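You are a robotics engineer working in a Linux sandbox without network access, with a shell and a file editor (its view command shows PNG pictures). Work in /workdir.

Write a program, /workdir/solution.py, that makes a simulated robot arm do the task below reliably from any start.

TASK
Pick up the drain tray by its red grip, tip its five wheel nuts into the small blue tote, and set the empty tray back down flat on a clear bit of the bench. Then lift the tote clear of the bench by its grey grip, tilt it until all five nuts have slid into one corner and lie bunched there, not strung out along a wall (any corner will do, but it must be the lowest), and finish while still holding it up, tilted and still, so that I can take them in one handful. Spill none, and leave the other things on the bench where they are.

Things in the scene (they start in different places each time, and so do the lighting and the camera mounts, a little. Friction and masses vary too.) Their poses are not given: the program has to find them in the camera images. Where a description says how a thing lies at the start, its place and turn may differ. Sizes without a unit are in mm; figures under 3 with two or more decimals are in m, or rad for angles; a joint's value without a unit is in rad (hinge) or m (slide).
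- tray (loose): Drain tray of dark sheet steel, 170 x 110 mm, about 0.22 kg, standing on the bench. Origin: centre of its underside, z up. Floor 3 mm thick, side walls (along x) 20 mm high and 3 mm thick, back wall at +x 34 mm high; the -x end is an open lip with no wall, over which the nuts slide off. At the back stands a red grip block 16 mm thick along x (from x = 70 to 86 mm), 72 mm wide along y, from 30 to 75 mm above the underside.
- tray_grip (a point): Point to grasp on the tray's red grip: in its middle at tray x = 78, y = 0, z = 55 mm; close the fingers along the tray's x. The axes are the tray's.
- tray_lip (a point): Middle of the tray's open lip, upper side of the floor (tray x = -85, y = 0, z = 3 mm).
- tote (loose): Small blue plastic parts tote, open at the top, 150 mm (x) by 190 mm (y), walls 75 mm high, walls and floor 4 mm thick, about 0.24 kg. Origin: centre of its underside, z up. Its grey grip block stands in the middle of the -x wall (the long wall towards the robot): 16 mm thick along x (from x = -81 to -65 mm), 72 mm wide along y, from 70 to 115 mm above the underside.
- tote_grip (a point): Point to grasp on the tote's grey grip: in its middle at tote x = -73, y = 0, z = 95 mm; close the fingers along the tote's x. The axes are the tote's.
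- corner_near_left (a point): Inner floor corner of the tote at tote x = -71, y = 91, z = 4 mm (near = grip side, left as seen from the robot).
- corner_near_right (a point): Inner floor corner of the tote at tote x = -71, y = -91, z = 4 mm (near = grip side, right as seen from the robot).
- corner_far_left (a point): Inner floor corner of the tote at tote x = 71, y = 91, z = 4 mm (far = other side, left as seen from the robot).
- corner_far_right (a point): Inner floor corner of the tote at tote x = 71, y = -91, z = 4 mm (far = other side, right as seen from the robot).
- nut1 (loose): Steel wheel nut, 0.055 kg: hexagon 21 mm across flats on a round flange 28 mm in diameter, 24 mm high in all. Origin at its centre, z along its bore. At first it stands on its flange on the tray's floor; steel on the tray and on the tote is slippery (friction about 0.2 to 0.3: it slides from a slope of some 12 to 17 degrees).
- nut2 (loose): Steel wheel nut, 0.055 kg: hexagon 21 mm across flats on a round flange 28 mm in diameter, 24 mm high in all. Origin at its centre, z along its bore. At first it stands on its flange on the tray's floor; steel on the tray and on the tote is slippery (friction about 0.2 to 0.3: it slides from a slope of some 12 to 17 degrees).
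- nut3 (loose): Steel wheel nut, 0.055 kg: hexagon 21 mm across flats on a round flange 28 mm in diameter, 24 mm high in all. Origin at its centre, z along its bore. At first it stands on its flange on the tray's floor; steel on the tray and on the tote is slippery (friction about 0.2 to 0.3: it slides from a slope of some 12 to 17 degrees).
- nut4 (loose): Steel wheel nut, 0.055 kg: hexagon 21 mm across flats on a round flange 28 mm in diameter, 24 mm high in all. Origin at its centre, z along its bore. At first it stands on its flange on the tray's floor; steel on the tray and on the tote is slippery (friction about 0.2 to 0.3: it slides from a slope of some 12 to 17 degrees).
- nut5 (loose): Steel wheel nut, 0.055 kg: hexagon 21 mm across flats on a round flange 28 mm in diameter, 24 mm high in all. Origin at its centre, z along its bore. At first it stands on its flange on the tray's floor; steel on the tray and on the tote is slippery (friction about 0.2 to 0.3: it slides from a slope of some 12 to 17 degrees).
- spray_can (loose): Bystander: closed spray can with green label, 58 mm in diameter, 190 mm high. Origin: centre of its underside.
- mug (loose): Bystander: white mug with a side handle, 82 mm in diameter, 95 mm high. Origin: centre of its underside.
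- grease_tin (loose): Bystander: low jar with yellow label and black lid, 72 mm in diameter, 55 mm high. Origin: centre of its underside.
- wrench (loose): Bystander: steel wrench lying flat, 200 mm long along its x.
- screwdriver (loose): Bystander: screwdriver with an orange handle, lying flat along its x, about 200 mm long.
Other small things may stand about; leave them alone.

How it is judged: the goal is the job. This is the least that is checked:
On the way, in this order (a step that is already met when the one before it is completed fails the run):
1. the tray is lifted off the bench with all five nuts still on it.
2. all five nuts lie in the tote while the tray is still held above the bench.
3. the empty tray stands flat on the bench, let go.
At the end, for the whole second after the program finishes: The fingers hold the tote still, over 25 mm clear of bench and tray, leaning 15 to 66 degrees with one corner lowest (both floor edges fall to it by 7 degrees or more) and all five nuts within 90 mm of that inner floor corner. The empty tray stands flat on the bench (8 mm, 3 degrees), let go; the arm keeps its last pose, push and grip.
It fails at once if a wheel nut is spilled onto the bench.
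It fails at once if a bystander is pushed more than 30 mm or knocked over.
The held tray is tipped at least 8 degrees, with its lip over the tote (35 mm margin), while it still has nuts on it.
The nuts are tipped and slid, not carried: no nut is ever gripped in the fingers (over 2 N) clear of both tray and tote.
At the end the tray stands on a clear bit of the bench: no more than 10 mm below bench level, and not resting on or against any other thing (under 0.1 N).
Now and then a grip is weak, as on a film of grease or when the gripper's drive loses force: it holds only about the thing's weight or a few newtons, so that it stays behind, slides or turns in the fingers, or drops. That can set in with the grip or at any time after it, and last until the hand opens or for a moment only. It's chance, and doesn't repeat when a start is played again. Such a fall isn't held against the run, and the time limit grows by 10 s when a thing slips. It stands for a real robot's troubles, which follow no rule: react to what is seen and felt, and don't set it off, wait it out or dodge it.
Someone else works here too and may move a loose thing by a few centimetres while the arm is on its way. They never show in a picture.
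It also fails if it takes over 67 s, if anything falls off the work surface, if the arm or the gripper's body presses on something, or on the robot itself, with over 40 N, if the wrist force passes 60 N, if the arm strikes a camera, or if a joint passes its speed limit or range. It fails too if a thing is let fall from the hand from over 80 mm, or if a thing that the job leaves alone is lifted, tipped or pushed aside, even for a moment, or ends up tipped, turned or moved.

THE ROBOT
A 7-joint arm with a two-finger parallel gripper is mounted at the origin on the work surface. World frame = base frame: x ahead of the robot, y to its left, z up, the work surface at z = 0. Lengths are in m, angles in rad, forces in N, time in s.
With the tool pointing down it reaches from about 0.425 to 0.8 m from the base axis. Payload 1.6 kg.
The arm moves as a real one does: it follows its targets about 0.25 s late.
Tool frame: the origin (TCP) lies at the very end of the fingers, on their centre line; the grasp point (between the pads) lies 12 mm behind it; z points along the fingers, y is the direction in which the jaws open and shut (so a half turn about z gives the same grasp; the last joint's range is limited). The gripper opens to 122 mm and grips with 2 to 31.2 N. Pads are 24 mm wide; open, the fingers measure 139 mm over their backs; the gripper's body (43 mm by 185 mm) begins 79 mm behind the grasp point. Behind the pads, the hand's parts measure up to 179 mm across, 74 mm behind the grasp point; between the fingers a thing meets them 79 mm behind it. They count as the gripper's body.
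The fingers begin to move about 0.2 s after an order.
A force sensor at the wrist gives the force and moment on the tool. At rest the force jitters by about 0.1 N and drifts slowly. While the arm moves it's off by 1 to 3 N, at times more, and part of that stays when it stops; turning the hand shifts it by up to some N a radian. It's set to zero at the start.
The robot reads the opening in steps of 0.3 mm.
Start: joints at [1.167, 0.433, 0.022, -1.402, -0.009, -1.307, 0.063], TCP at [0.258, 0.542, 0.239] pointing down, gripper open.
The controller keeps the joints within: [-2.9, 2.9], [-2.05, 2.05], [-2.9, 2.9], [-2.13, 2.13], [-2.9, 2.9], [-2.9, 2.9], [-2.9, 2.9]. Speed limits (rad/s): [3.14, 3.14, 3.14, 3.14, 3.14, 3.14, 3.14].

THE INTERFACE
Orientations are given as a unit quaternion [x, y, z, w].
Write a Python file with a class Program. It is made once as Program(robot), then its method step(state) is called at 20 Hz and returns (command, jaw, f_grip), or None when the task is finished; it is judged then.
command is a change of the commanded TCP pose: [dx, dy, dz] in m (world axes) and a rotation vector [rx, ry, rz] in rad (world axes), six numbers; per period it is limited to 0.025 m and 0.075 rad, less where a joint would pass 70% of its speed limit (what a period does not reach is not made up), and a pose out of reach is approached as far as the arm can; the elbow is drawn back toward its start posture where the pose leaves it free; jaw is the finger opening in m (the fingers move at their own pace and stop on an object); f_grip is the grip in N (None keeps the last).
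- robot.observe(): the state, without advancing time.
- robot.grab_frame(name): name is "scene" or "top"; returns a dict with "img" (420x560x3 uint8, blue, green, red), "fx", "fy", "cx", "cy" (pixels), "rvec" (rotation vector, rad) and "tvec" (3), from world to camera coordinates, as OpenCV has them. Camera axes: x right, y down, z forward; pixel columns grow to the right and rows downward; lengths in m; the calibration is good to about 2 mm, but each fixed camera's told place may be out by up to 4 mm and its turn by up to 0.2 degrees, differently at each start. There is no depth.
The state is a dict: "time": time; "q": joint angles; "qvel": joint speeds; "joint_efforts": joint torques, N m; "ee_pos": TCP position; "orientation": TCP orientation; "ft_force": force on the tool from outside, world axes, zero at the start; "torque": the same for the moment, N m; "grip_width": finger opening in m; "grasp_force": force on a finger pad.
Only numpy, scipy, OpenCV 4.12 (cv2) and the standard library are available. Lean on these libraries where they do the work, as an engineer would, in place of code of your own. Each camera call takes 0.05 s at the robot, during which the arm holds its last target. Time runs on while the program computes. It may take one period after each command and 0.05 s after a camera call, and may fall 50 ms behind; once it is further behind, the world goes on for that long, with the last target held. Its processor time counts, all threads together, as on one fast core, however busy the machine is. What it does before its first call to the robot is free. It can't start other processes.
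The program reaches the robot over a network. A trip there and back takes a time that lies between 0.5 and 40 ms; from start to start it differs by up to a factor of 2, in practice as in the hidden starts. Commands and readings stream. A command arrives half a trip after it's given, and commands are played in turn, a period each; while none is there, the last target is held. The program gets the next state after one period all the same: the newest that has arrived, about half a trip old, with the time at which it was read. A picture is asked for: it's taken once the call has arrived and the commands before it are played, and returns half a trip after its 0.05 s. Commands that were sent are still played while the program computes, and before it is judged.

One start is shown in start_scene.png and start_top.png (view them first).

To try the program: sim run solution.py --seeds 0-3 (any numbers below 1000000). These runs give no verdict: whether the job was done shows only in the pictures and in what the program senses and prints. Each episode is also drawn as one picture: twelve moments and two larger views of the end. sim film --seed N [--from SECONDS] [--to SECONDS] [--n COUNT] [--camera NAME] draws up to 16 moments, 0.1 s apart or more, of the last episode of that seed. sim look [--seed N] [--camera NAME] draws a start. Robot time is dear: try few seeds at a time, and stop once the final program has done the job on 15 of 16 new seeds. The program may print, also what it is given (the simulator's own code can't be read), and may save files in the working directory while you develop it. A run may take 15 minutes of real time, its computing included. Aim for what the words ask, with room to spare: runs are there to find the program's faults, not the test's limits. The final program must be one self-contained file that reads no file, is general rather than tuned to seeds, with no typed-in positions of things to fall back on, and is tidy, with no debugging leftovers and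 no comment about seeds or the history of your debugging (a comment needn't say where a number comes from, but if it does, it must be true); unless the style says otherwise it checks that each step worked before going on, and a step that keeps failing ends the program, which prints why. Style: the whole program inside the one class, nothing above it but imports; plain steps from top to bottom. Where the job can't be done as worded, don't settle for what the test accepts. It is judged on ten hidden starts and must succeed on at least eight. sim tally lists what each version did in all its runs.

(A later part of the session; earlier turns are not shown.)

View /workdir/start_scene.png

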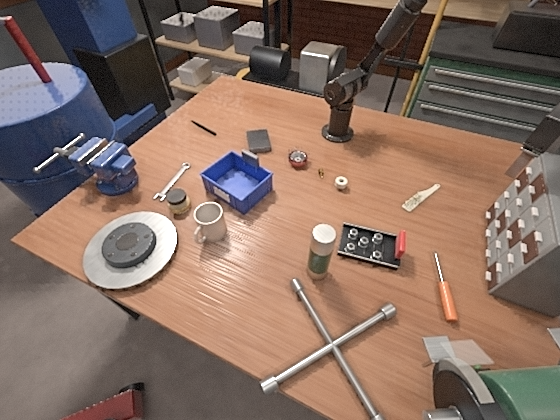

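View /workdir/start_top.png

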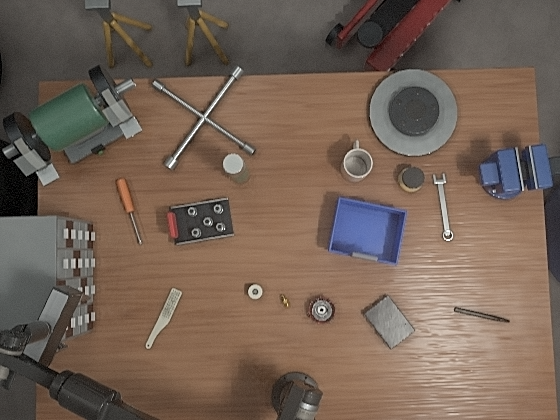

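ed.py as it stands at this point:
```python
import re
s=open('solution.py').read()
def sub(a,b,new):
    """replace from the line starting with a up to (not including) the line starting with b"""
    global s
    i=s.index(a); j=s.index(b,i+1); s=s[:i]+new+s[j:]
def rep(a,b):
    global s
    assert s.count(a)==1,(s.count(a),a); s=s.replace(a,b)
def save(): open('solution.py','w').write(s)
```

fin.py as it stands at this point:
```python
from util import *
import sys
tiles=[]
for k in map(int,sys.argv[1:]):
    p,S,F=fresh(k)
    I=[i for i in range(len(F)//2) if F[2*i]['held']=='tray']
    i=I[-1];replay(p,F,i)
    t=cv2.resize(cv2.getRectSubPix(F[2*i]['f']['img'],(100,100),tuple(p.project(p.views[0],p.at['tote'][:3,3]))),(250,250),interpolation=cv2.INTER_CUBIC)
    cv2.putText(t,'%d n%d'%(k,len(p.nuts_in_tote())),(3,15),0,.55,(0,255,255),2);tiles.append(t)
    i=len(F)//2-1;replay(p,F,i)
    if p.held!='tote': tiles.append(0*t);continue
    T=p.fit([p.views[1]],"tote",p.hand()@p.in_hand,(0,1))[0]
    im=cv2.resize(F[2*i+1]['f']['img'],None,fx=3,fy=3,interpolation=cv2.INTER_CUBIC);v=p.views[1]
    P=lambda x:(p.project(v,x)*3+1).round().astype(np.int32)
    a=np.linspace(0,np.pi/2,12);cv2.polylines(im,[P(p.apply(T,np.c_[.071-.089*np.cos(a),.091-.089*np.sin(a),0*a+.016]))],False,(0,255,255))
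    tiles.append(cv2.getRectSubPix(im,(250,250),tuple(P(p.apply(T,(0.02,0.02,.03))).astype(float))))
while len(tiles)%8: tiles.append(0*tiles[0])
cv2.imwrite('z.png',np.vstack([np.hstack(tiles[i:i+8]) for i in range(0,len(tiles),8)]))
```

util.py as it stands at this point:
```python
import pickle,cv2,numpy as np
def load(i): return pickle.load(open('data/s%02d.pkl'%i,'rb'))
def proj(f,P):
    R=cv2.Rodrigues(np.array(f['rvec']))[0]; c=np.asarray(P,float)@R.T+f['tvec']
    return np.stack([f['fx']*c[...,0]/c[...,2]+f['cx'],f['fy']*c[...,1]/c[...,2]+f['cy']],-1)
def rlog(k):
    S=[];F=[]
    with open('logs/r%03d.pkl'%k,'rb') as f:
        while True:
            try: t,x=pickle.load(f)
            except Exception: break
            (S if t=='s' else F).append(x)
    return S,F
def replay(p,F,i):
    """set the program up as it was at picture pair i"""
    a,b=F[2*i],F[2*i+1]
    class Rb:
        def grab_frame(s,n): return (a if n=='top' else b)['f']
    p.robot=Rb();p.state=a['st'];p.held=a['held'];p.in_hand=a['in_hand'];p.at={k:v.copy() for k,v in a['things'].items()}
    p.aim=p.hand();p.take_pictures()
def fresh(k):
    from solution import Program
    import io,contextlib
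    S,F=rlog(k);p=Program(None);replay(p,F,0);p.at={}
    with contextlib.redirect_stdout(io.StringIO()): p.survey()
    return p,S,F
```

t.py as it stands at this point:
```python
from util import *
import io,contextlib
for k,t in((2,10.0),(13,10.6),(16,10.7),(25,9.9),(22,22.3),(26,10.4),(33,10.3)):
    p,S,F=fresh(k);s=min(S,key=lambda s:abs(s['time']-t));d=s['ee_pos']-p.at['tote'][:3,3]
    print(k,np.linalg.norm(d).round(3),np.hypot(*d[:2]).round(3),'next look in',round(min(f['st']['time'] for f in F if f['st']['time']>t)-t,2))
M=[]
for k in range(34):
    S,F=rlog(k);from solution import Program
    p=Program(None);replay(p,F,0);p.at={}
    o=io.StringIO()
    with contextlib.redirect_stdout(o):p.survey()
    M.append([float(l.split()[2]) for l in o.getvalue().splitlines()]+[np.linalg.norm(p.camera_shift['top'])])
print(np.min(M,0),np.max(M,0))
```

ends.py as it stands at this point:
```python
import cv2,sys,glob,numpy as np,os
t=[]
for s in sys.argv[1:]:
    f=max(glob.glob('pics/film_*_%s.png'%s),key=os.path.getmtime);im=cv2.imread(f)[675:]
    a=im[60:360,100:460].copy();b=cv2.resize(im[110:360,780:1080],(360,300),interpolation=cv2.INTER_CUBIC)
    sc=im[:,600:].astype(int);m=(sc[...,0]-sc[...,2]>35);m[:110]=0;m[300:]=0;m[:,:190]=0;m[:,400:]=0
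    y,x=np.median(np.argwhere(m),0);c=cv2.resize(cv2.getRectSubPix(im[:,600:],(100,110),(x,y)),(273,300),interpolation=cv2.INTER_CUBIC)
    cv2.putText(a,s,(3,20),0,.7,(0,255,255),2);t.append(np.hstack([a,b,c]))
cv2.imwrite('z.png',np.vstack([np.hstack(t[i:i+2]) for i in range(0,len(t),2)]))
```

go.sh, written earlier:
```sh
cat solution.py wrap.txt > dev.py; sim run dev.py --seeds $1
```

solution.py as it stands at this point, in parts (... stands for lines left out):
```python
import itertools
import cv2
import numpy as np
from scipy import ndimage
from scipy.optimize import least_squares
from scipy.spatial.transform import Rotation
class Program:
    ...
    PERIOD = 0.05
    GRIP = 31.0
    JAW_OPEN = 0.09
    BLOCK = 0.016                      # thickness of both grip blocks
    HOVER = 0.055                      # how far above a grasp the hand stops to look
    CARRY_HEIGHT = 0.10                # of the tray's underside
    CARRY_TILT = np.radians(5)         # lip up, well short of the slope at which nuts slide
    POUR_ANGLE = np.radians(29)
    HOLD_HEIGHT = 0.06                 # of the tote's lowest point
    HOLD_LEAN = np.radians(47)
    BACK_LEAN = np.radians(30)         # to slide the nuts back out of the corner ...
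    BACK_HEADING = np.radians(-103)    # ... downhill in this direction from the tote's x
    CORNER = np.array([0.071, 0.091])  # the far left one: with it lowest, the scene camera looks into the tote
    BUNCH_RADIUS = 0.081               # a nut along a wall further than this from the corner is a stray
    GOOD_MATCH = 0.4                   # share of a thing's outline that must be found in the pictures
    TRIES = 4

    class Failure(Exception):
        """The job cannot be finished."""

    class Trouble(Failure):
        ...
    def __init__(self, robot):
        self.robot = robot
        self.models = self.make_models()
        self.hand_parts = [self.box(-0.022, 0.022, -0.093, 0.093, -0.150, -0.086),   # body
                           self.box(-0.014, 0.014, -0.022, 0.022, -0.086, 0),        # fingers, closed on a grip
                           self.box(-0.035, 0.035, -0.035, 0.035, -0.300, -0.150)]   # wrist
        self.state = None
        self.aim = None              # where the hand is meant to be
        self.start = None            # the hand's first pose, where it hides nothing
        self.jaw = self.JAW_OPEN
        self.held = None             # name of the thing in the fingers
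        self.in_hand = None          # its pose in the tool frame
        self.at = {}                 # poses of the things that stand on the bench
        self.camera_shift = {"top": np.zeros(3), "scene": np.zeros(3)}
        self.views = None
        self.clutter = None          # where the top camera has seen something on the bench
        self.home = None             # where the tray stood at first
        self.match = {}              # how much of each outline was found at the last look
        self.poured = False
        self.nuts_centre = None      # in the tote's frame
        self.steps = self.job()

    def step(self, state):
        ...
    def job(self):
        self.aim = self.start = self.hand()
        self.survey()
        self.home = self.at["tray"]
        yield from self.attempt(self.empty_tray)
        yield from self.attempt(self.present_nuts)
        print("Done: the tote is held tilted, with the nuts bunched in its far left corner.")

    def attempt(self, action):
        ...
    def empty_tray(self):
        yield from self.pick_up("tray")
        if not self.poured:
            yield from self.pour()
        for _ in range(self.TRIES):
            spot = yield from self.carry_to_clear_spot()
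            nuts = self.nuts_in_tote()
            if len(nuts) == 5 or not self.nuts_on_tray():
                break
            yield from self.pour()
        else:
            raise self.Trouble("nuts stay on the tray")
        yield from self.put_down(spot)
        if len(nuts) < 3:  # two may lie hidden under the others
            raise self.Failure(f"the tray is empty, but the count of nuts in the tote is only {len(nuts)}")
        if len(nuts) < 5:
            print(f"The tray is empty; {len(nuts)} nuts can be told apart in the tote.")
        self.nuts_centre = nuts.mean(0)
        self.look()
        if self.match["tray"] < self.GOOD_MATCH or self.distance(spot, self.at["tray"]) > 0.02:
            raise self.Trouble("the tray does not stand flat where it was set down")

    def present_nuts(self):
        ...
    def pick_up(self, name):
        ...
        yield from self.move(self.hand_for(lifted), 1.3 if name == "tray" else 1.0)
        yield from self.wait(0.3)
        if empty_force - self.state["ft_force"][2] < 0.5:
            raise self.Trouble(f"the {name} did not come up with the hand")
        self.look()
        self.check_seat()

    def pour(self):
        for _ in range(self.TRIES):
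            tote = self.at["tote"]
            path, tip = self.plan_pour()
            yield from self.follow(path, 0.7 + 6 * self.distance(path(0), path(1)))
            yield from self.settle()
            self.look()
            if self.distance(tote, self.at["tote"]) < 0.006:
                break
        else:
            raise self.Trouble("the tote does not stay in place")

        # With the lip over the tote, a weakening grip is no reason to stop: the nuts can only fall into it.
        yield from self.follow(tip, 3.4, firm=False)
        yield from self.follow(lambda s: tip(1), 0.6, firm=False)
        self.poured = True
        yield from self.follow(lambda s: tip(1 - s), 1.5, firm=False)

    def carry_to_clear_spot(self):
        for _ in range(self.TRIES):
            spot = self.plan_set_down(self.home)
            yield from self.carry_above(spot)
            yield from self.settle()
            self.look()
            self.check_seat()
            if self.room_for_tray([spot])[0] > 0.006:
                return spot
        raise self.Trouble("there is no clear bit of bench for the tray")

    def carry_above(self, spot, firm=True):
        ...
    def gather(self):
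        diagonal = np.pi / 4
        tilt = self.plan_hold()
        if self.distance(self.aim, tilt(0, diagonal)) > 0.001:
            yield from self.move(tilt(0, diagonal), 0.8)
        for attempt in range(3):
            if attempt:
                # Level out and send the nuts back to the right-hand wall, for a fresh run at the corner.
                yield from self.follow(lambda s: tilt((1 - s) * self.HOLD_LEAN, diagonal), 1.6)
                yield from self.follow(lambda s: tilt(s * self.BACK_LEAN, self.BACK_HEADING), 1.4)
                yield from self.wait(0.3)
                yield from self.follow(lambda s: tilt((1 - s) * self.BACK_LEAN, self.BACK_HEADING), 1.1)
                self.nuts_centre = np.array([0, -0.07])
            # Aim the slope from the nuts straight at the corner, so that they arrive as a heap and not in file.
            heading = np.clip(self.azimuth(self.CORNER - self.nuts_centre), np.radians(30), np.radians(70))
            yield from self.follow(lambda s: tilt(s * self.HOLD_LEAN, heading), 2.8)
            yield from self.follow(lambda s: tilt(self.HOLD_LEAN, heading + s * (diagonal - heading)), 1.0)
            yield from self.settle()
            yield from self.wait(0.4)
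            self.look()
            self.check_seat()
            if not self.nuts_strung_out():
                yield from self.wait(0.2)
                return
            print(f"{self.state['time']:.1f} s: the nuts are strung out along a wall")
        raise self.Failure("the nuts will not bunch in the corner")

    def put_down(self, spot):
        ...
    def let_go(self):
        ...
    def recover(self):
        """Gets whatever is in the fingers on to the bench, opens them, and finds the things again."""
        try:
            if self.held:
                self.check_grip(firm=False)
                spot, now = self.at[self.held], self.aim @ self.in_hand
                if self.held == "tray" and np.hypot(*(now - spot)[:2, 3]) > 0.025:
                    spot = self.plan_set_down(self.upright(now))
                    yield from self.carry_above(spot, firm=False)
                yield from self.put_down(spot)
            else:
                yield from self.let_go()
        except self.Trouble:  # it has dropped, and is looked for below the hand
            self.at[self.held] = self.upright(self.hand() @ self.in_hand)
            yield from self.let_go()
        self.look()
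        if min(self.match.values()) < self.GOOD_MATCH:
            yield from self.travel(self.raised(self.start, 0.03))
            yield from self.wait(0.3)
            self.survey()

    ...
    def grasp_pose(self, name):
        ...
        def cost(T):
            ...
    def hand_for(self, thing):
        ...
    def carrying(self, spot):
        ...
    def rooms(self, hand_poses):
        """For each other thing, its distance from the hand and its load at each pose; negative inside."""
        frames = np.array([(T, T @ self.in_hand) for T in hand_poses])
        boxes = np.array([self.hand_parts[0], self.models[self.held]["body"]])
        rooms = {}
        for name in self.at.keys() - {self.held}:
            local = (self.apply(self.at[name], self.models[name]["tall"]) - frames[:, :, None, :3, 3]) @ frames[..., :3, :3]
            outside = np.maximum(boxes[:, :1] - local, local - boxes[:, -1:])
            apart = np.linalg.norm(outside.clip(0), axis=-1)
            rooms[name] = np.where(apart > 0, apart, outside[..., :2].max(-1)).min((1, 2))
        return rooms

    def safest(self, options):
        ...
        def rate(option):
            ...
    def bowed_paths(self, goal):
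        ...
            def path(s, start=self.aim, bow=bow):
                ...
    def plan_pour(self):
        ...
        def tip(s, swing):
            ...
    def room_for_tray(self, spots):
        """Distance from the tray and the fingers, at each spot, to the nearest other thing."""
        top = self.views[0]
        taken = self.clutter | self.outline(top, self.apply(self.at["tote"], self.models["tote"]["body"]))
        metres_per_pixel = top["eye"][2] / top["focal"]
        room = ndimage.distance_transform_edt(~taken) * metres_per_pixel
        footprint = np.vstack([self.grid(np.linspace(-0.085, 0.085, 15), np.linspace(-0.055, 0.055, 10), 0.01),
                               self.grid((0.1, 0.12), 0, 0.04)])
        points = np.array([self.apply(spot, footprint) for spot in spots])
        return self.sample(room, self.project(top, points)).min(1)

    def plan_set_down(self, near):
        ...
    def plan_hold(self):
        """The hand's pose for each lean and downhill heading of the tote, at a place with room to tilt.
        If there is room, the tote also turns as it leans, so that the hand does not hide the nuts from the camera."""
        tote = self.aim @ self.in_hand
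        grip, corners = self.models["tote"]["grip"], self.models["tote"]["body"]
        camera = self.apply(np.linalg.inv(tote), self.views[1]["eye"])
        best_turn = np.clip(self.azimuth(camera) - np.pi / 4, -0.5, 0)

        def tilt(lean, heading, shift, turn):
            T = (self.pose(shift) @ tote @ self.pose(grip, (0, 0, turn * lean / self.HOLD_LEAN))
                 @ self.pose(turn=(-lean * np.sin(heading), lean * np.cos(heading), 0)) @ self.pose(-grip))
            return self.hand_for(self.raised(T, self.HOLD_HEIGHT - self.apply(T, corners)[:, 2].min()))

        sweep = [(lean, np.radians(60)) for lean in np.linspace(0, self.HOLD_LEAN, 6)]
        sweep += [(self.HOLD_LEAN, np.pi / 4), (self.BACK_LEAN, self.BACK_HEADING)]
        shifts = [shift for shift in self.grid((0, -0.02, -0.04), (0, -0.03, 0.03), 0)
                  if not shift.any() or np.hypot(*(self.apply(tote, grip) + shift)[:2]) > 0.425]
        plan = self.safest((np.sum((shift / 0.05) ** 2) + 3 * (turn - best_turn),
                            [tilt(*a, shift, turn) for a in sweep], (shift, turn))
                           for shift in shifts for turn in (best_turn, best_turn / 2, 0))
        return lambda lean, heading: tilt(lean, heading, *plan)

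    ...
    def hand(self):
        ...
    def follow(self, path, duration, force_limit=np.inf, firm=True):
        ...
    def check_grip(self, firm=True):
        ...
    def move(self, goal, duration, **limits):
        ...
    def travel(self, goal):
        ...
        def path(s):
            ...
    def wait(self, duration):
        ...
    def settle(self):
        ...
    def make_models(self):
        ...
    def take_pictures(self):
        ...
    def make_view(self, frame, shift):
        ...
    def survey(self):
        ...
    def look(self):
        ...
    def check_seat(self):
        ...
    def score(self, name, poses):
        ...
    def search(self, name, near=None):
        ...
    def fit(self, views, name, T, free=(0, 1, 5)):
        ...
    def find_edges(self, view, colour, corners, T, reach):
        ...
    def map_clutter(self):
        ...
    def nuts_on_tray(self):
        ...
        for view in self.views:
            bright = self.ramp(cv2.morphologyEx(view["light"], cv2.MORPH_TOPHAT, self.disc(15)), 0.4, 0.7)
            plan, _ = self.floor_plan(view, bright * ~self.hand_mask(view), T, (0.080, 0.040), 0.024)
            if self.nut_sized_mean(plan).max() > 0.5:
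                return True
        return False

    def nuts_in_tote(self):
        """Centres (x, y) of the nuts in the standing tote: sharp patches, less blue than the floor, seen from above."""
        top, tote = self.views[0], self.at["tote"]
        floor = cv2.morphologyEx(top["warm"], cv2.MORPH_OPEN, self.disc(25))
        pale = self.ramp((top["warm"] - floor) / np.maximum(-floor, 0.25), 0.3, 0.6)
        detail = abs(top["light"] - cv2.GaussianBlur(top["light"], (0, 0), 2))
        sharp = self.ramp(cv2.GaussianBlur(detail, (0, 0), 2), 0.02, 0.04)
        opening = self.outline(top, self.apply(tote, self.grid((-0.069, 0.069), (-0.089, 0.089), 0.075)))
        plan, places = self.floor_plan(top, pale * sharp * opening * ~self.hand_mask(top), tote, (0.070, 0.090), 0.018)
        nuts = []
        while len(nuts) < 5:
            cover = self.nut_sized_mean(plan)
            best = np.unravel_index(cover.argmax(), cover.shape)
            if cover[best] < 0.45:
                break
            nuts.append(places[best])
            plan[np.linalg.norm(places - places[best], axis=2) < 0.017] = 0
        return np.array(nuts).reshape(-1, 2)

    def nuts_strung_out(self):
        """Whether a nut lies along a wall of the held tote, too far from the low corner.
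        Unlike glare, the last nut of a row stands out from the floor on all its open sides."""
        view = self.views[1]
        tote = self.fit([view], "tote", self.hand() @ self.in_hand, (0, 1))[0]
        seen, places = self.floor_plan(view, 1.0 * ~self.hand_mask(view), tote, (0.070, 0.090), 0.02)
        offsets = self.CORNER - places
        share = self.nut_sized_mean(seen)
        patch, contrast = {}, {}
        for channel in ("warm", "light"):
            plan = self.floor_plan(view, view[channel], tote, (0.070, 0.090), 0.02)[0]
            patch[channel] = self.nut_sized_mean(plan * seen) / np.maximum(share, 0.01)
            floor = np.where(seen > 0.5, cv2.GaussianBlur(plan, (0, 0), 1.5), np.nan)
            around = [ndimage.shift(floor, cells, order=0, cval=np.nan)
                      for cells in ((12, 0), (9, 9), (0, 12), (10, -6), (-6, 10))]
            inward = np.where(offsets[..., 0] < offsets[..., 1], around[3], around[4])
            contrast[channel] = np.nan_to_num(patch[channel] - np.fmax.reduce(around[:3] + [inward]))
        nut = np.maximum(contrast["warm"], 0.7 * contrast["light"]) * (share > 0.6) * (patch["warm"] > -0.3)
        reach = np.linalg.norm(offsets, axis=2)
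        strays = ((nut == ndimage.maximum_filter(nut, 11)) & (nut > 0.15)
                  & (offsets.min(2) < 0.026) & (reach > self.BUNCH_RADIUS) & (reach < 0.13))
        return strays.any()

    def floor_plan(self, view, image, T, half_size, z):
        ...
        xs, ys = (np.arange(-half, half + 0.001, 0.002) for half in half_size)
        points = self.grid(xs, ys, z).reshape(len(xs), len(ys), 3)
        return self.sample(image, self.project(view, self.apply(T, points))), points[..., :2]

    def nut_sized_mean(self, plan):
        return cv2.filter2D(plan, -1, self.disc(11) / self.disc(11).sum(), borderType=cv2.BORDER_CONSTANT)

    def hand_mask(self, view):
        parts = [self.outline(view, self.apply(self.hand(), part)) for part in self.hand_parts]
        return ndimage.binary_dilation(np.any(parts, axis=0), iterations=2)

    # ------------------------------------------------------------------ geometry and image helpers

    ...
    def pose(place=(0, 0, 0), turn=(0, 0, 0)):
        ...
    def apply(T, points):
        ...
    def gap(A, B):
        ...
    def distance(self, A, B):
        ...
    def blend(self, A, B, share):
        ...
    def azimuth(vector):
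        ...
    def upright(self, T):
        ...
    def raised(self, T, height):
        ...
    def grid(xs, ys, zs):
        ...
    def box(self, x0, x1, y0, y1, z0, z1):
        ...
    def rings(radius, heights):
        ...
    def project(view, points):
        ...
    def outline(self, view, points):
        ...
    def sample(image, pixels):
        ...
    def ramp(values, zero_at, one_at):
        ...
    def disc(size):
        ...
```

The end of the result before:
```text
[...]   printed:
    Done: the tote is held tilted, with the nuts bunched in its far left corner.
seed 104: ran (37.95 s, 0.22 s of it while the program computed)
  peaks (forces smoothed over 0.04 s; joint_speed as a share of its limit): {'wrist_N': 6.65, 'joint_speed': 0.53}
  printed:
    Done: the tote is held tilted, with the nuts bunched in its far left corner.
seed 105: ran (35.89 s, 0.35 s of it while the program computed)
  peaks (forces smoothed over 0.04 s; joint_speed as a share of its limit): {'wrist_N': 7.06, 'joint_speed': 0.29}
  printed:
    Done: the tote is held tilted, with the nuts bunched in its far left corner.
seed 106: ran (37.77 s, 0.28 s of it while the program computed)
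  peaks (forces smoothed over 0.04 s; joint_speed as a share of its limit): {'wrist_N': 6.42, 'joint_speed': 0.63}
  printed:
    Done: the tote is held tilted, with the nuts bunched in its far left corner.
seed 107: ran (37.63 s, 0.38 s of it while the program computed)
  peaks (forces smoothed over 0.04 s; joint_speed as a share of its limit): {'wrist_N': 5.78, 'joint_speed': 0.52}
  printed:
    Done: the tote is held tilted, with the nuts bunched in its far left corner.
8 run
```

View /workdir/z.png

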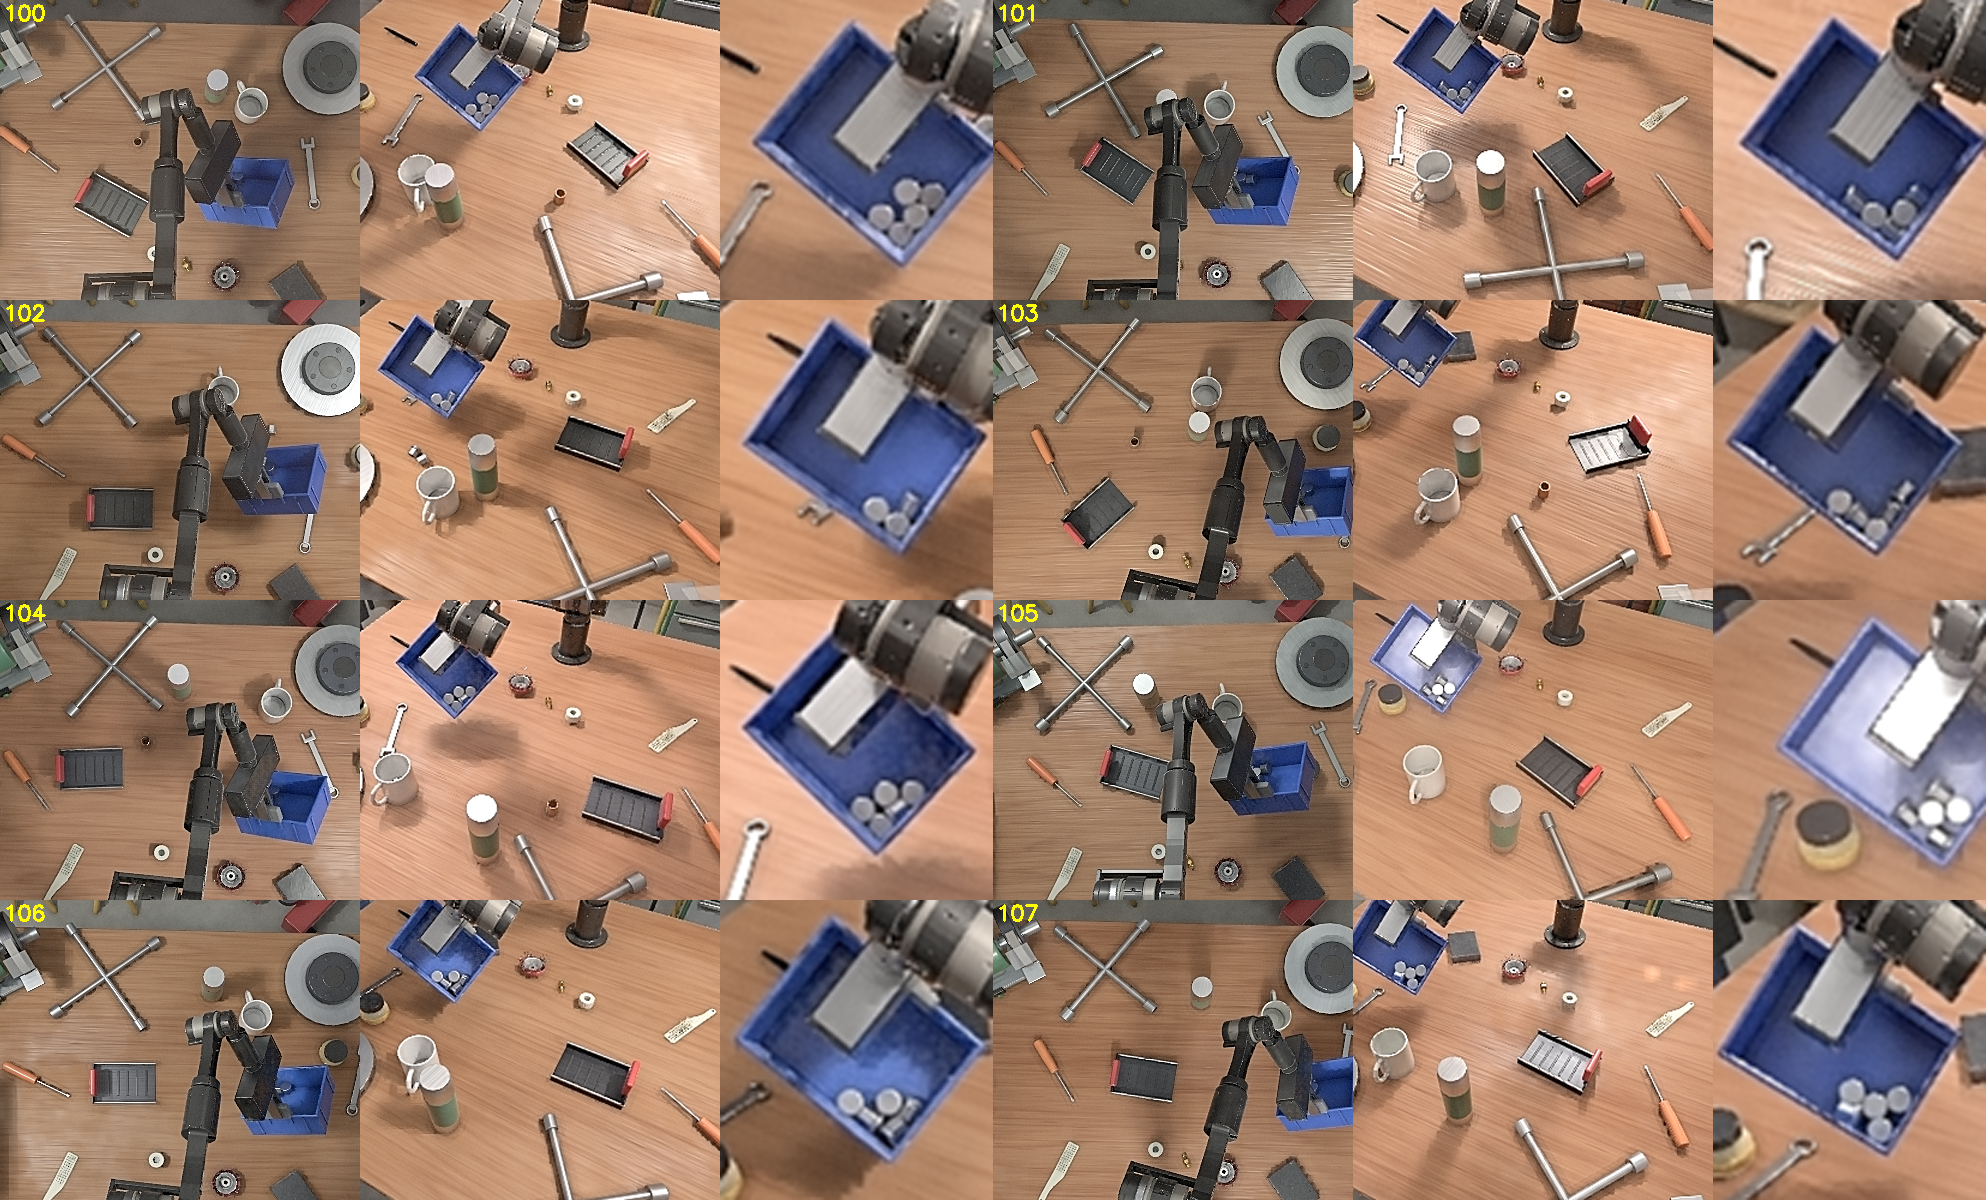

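```bash
cd /workdir; sim film --seed 102 --from 8.5 --to 16 --n 16 --camera top
```

```text
picture: /workdir/pics/part_1_102.png
```

View /workdir/pics/part_1_102.png

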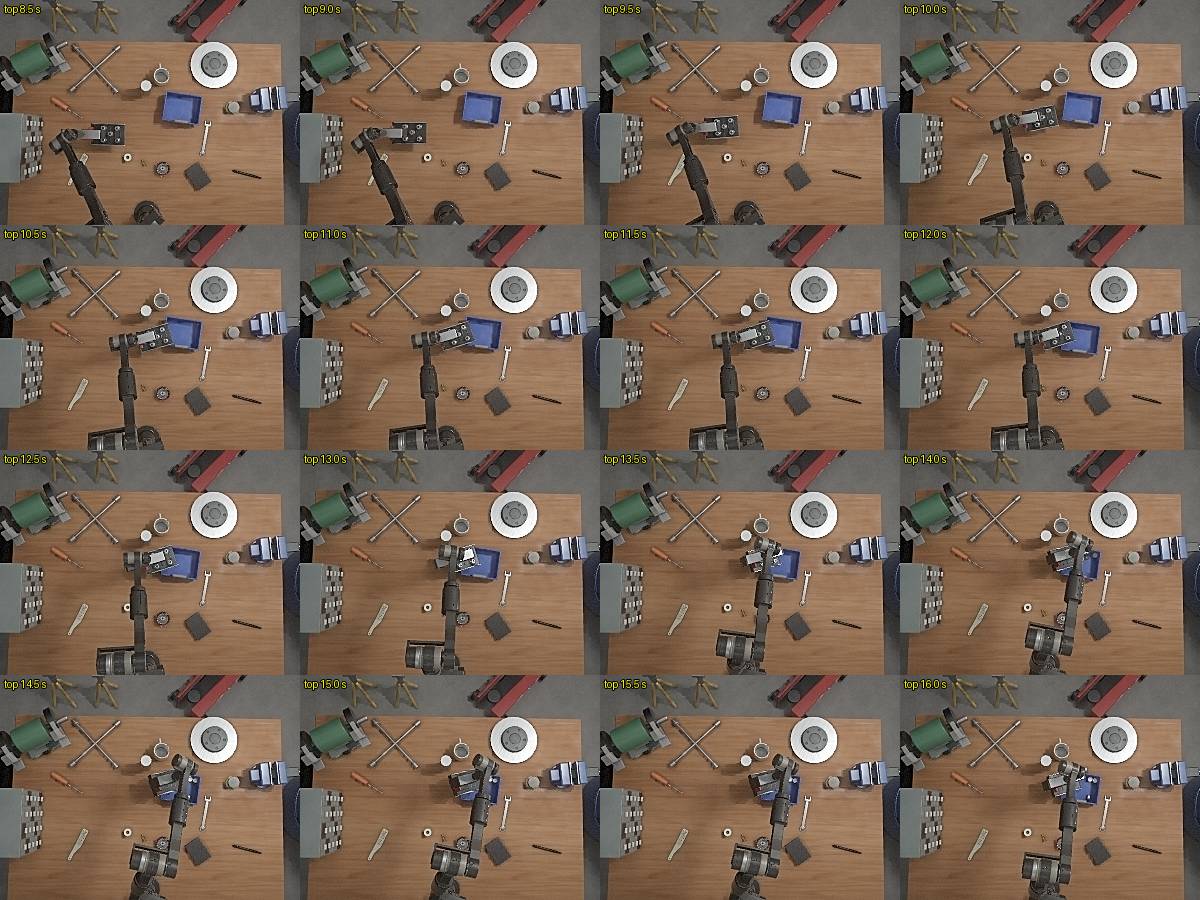

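```bash
cd /workdir; cat > e12.py <<'E'
from ed import sub,rep,save
sub("    def pour(self)","        self.poured = True",'''    def pour(self):
        brink = (self.BRINK_ANGLE + self.CARRY_TILT) / (self.POUR_ANGLE + self.CARRY_TILT)
        for _ in range(self.TRIES):
            # The tote may be moved meanwhile, so look on arrival and again just before the nuts start to slide.
            tote = self.at["tote"]
            path, tip = self.plan_pour()
            yield from self.follow(path, 0.7 + 6 * self.distance(path(0), path(1)))
            yield from self.settle()
            self.look()
            if self.distance(tote, self.at["tote"]) > 0.006:
                continue
            yield from self.follow(lambda s: tip(s * brink), 1.5, firm=False)
            yield from self.follow(lambda s: tip(brink), 0.3, firm=False)
            self.look()
            if self.distance(tote, self.at["tote"]) < 0.009:
                break
            yield from self.follow(lambda s: tip((1 - s) * brink), 1.0, firm=False)
        else:
            raise self.Trouble("the tote does not stay in place")

        # With the lip over the tote, a weakening grip is no reason to stop: the nuts can only fall into it.
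        yield from self.follow(lambda s: tip(brink + s * (1 - brink)), 2.2, firm=False)
        yield from self.follow(lambda s: tip(1), 0.7, firm=False)
''')
rep("    POUR_ANGLE = ","    BRINK_ANGLE = np.radians(8)        # lip down, but the nuts still stand\n    POUR_ANGLE = ")
sub("        yield from self.put_down(spot)\n        if len(nuts) < 3","        self.nuts_centre = nuts",'''        # Up to two nuts may lie hidden under the others.
        spilled = len(nuts) < 3 or (len(nuts) < 5 and self.nuts_on_bench())
        yield from self.put_down(spot)
        if spilled:
            raise self.Failure(f"nuts were spilled; {len(nuts)} counted in the tote")
''')
rep('''        self.home = self.at["tray"]
''','''        self.home, self.first_clutter = self.at["tray"], self.clutter
''')
rep("        self.home = None ","        self.first_clutter = None\n        self.home = None ")
rep("    def nuts_in_tote(self):",'''    def nuts_on_bench(self):
        """Whether something bright and of a nut's size has appeared on the bench around the tote."""
        top, tote = self.views[0], self.at["tote"]
        known = self.first_clutter | self.outline(top, self.apply(tote, self.models["tote"]["body"]))
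        around = self.outline(top, self.apply(tote, self.box(-0.25, 0.25, -0.25, 0.25, 0, 0)))
        new = self.clutter & around & (top["grey"] > 0.6) & ~ndimage.binary_dilation(known, iterations=3)
        return ndimage.binary_opening(new, self.disc(5)).any()

    def nuts_in_tote(self):''')
rep("something bright and of a nut's size","something grey and of a nut's size")
rep("        for name in self.at.keys() - {self.held}:\n            local = (self.apply(self.at[name], self.models[name][\"tall\"]) - frames","        for name in self.at.keys() - {self.held}:\n            points = self.apply(self.at[name], self.models[name][\"tall\"])\n            local = (points - frames")
save()
E
python3 e12.py; awk 'length>120' solution.py; cat dbg_solution.py wrap.txt > exp.py; sim run exp.py --seeds 102 | grep -v survey;  sh go.sh 102; python3 fin.py 34 35
cat > t.py <<'E'
from util import *
import io,contextlib
for k in range(1,36):
    p,S,F=fresh(k);p.first_clutter=p.clutter;r=[]
    for i in range(1,len(F)//2):
        if F[2*i]['held']=='tote':break
        replay(p,F,i);p.look()
        if p.held=='tray' and F[2*i+2]['held'] is None if 2*i+2<len(F) else 0: r.append((len(p.nuts_in_tote()),int(p.nuts_on_bench()),int(p.nuts_on_tray())))
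    print(k,r,end='; ')
E
python3 t.py
```

View /workdir/z.png

```text
seed 102: ran (36.65 s, 0.26 s of it while the program computed)
  peaks (forces smoothed over 0.04 s; joint_speed as a share of its limit): {'wrist_N': 10.69, 'joint_speed': 0.67}; upsets: ['tote was moved 26 mm at 11.3 s']
  printed:
    log 34
    DBG trim 3.1917 [-2.1  1.9 -6.3  7.6  7.  -1.5]
    DBG seat 7.9 tray 0.77 [-0.  3. 25.]
    DBG plan 2.6 {'can': 47, 'tote': 11, 'mug': 76}
    DBG swing 0.45
    DBG spot [0. 0. 0.] [0.04557698]
    DBG plan 0.0 {'can': 52, 'tote': 20, 'mug': 85}
    DBG look 18.8 tote 0.57 [-24.   8.   0.   0.   0.  -3.]
    DBG seat 18.8 tray 0.77 [-1.  4.  7.]
    DBG nuts [[-24.0, -66.0], [54.0, -76.0], [58.0, -48.0]] False
    DBG look 23.0 tray 0.84 [1. 4. 0. 0. 0. 9.]
    DBG down 0.84 0.004094932744000417 [0.04764933]
    DBG seat 30.3 tote 0.52 [ -0.  -5. -11.]
    DBG plan 0.0 {'can': 49, 'tray': 194, 'mug': 67}
    DBG hold (array([0., 0., 0.]), np.float64(0.0)) 0.0
    DBG seat 35.0 tote 0.66 [ 3.  2. 21.]
    DBG stray None
    Done: the tote is held tilted, with the nuts bunched in its far left corner.
seed 102 drawn, picture: /workdir/pics/film_55_102.png
1 run
seed 102: ran (59.98 s, 0.28 s of it while the program computed)
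  peaks (forces smoothed over 0.04 s; joint_speed as a share of its limit): {'wrist_N': 6.38, 'joint_speed': 0.67}; upsets: ['tote was moved 26 mm at 11.3 s']
  printed:
    log 35
    40.2 s: the nuts are strung out along a wall
    49.3 s: the nuts are strung out along a wall
    Done: the tote is held tilted, with the nuts bunched in its far left corner.
seed 102 drawn, picture: /workdir/pics/film_56_102.png
1 run
1 [(5, 0, 0)]; 2 [(5, 0, 0)]; 3 [(5, 0, 0)]; 4 [(5, 0, 0)]; 5 [(5, 0, 0)]; 6 [(5, 0, 0)]; 7 [(5, 0, 0)]; 8 [(5, 0, 0)]; 9 [(5, 0, 0)]; 10 [(5, 0, 0)]; 11 [(5, 0, 0)]; 12 [(5, 0, 0)]; 13 [(3, 0, 0), (3, 0, 0), (3, 0, 0), (3, 0, 0)]; 14 [(5, 0, 0)]; 15 [(5, 0, 0)]; 16 [(5, 0, 0)]; 17 [(0, 0, 1), (1, 1, 0), (1, 1, 0), (1, 1, 0)]; 18 [(2, 0, 1)]; 19 [(5, 0, 0)]; 20 [(2, 0, 1)]; 21 [(5, 0, 0)]; 22 [(0, 0, 1), (5, 0, 0)]; 23 [(2, 0, 1), (5, 0, 0)]; 24 [(5, 0, 0)]; 25 [(2, 0, 1), (5, 0, 0)]; 26 [(5, 0, 0)]; 27 [(5, 0, 0)]; 28 [(5, 0, 0)]; 29 [(5, 0, 0)]; 30 [(4, 0, 0)]; 31 [(4, 0, 0)]; 32 [(5, 0, 0)]; 33 [(5, 0, 0)]; 34 [(3, 0, 0)]; 35 [(5, 0, 0)];
```

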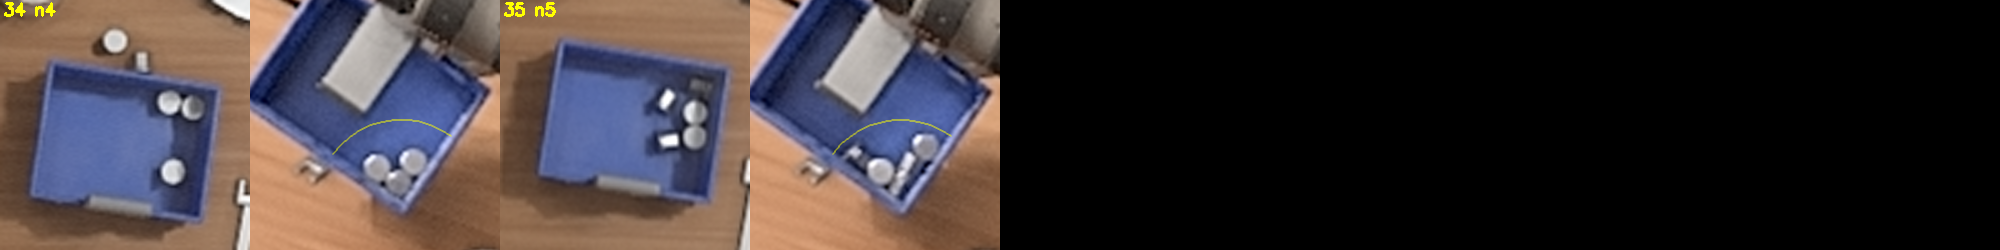

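```bash
cd /workdir; cat > t.py <<'E'
from util import *
p,S,F=fresh(35);t=[]
for i in range(len(F)//2):
    if F[2*i]['held']=='tote':
        replay(p,F,i);T=p.hand()@p.in_hand
        for c in ((0,1) if len(t)==0 else (1,)):
            t.append(cv2.resize(cv2.getRectSubPix(F[2*i+c]['f']['img'],(110,110),tuple(p.project(p.views[c],p.apply(T,(0,0,.03))))),(380,380),interpolation=cv2.INTER_CUBIC))
cv2.imwrite('z.png',np.hstack(t))
for k in (9,10,11,12,14,15,16,21,22,23,25,26,27,28,29,35):
    p,S,F=fresh(k);i=[i for i in range(len(F)//2) if F[2*i]['held']=='tray'][-1];replay(p,F,i);p.at['tote']=p.fit(p.views,'tote',p.at['tote'])[0]
    n=p.nuts_in_tote().mean(0);print(k,n.round(3),np.degrees(p.azimuth(p.CORNER-n)).round(),np.degrees(p.azimuth(p.CORNER-.014-n)).round())
E
python3 t.py
```

View /workdir/z.png

```text
9 [ 0.006 -0.063] 67.0 70.0
10 [-0.003 -0.066] 65.0 67.0
11 [ 0.003 -0.05 ] 64.0 67.0
12 [ 0.001 -0.056] 65.0 67.0
14 [ 0.002 -0.07 ] 67.0 69.0
15 [ 0.001 -0.062] 65.0 68.0
16 [ 0.001 -0.046] 63.0 66.0
21 [ 0.018 -0.032] 67.0 71.0
22 [-0.002 -0.059] 64.0 66.0
23 [ 0.003 -0.063] 66.0 69.0
25 [ 0.    -0.066] 66.0 68.0
26 [ 0.01  -0.061] 68.0 71.0
27 [ 0.    -0.063] 65.0 68.0
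28 [-0.002 -0.035] 60.0 62.0
29 [ 0.01  -0.062] 68.0 72.0
35 [ 0.019 -0.063] 71.0 75.0
```

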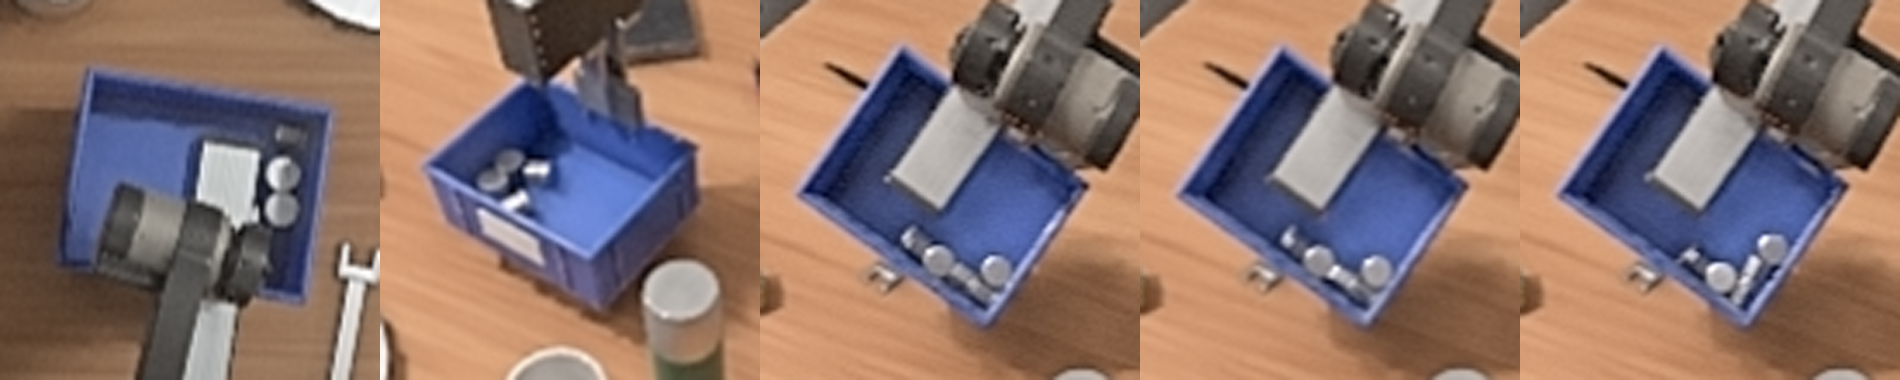

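```bash
cd /workdir; cat > e13.py <<'E'
from ed import sub,rep,save
rep("np.radians(-103)","np.radians(-110)")
rep('''            if attempt:
''','''            if wall:
''')
rep('''        for attempt in range(3):
''','''        wall = None
        for _ in range(3):
''')
rep("self.nuts_centre = np.array([0, -0.07])",'self.nuts_centre = np.array([0.015 if wall == "far" else -0.02, -0.065])')
rep("heading = np.clip(self.azimuth(self.CORNER - self.nuts_centre), np.radians(30), np.radians(70))",
    "towards = self.CORNER - self.NUT_RADIUS - self.nuts_centre\n            heading = np.clip(self.azimuth(towards), np.radians(30), np.radians(80))")
rep("    BUNCH_RADIUS =","    NUT_RADIUS = 0.014\n    BUNCH_RADIUS =")
rep('''            if not self.nuts_strung_out():
''','''            wall = self.wall_with_row()
            if not wall:
''')
rep("strung out along a wall\")","strung out along the {wall} wall\")")
rep('''    def nuts_strung_out(self):
        """Whether a nut lies along a wall of the held tote, too far from the low corner.''','''    def wall_with_row(self):
        """The wall of the held tote along which a nut lies too far from the low corner, or None.''')
rep("        return strays.any()",'''        if not strays.any():
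            return None
        along_x, along_y = offsets[strays][nut[strays].argmax()]
        return "left" if along_x > along_y else "far"''')
rep("sweep = [(lean, np.radians(60))","sweep = [(lean, np.radians(65))")
rep('''        self.home, self.first_clutter = self.at["tray"], self.clutter
''','''        self.home = self.at["tray"]
        self.others = self.clutter & ~ndimage.binary_dilation(self.tote_mask(), iterations=4)
''')
rep("        self.first_clutter = None\n","        self.others = None           # the same at first, without the tote\n")
rep('''self.first_clutter | self.outline(top, self.apply(tote, self.models["tote"]["body"]))''',"self.others | self.tote_mask()")
rep('''self.clutter | self.outline(top, self.apply(self.at["tote"], self.models["tote"]["body"]))''',"self.clutter | self.tote_mask()")
rep("    def hand_mask(self, view):",'''    def tote_mask(self):
        return self.outline(self.views[0], self.apply(self.at["tote"], self.models["tote"]["body"]))

    def hand_mask(self, view):''')
save()
E
python3 e13.py; cat > t.py <<'E'
from util import *
from scipy import ndimage
for k in range(1,36):
    p,S,F=fresh(k);p.others=p.clutter&~ndimage.binary_dilation(p.tote_mask(),iterations=4);r=[]
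    for i in range(1,len(F)//2):
        if F[2*i]['held']=='tote':break
        replay(p,F,i);p.look()
        if p.held=='tray' and F[2*i+2]['held'] is None if 2*i+2<len(F) else 0: r.append((len(p.nuts_in_tote()),int(p.nuts_on_bench())))
    print(k,r,end='; ')
E
python3 t.py
```

```text
1 [(5, 0)]; 2 [(5, 0)]; 3 [(5, 0)]; 4 [(5, 0)]; 5 [(5, 0)]; 6 [(5, 0)]; 7 [(5, 0)]; 8 [(5, 0)]; 9 [(5, 0)]; 10 [(5, 0)]; 11 [(5, 0)]; 12 [(5, 0)]; 13 [(3, 0), (3, 0), (3, 0), (3, 0)]; 14 [(5, 0)]; 15 [(5, 0)]; 16 [(5, 0)]; 17 [(0, 0), (1, 1), (1, 1), (1, 1)]; 18 [(2, 0)]; 19 [(5, 0)]; 20 [(2, 0)]; 21 [(5, 0)]; 22 [(0, 0), (5, 0)]; 23 [(2, 0), (5, 0)]; 24 [(5, 0)]; 25 [(2, 0), (5, 0)]; 26 [(5, 0)]; 27 [(5, 0)]; 28 [(5, 0)]; 29 [(5, 0)]; 30 [(4, 0)]; 31 [(4, 0)]; 32 [(5, 0)]; 33 [(5, 0)]; 34 [(3, 1)]; 35 [(5, 0)];
```

```bash
cd /workdir; sim run solution.py --seeds 200-207 | grep -v "drawn\|printed"; python3 ends.py $(seq 200 207)
```

View /workdir/z.png

```text
seed 200: ran (36.93 s, 0.53 s of it while the program computed)
  peaks (forces smoothed over 0.04 s; joint_speed as a share of its limit): {'wrist_N': 5.65, 'joint_speed': 0.62}
    Done: the tote is held tilted, with the nuts bunched in its far left corner.
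seed 201: ran (37.16 s, 0.47 s of it while the program computed)
  peaks (forces smoothed over 0.04 s; joint_speed as a share of its limit): {'wrist_N': 6.3, 'joint_speed': 0.61}
    Done: the tote is held tilted, with the nuts bunched in its far left corner.
seed 202: stopped at 67.00 s: out of time (67.0 s, 0.7 s of it while the program computed)
  peaks (forces smoothed over 0.04 s; joint_speed as a share of its limit): {'wrist_N': 5.16, 'joint_speed': 0.31}
    61.5 s: nuts stay on the tray
seed 203: ran (39.61 s, 0.5 s of it while the program computed)
  peaks (forces smoothed over 0.04 s; joint_speed as a share of its limit): {'wrist_N': 5.83, 'joint_speed': 0.64}; upsets: ['tote was moved 23 mm at 27.4 s']
    Done: the tote is held tilted, with the nuts bunched in its far left corner.
seed 204: ran (38.65 s, 0.52 s of it while the program computed)
  peaks (forces smoothed over 0.04 s; joint_speed as a share of its limit): {'wrist_N': 5.79, 'joint_speed': 0.59}
    Done: the tote is held tilted, with the nuts bunched in its far left corner.
seed 205: ran (38.71 s, 0.18 s of it while the program computed)
  peaks (forces smoothed over 0.04 s; joint_speed as a share of its limit): {'wrist_N': 6.56, 'joint_speed': 0.57}; upsets: ['tote was moved 21 mm at 14.1 s']
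    Done: the tote is held tilted, with the nuts bunched in its far left corner.
seed 206: ran (37.33 s, 0.33 s of it while the program computed)
  peaks (forces smoothed over 0.04 s; joint_speed as a share of its limit): {'wrist_N': 5.92, 'joint_speed': 0.32}
    Done: the tote is held tilted, with the nuts bunched in its far left corner.
seed 207: ran (41.76 s, 1.46 s of it while the program computed)
  peaks (forces smoothed over 0.04 s; joint_speed as a share of its limit): {'wrist_N': 6.0, 'joint_speed': 0.52}; upsets: ['tote was moved 16 mm at 11.4 s']
    Done: the tote is held tilted, with the nuts bunched in its far left corner.
8 run
```

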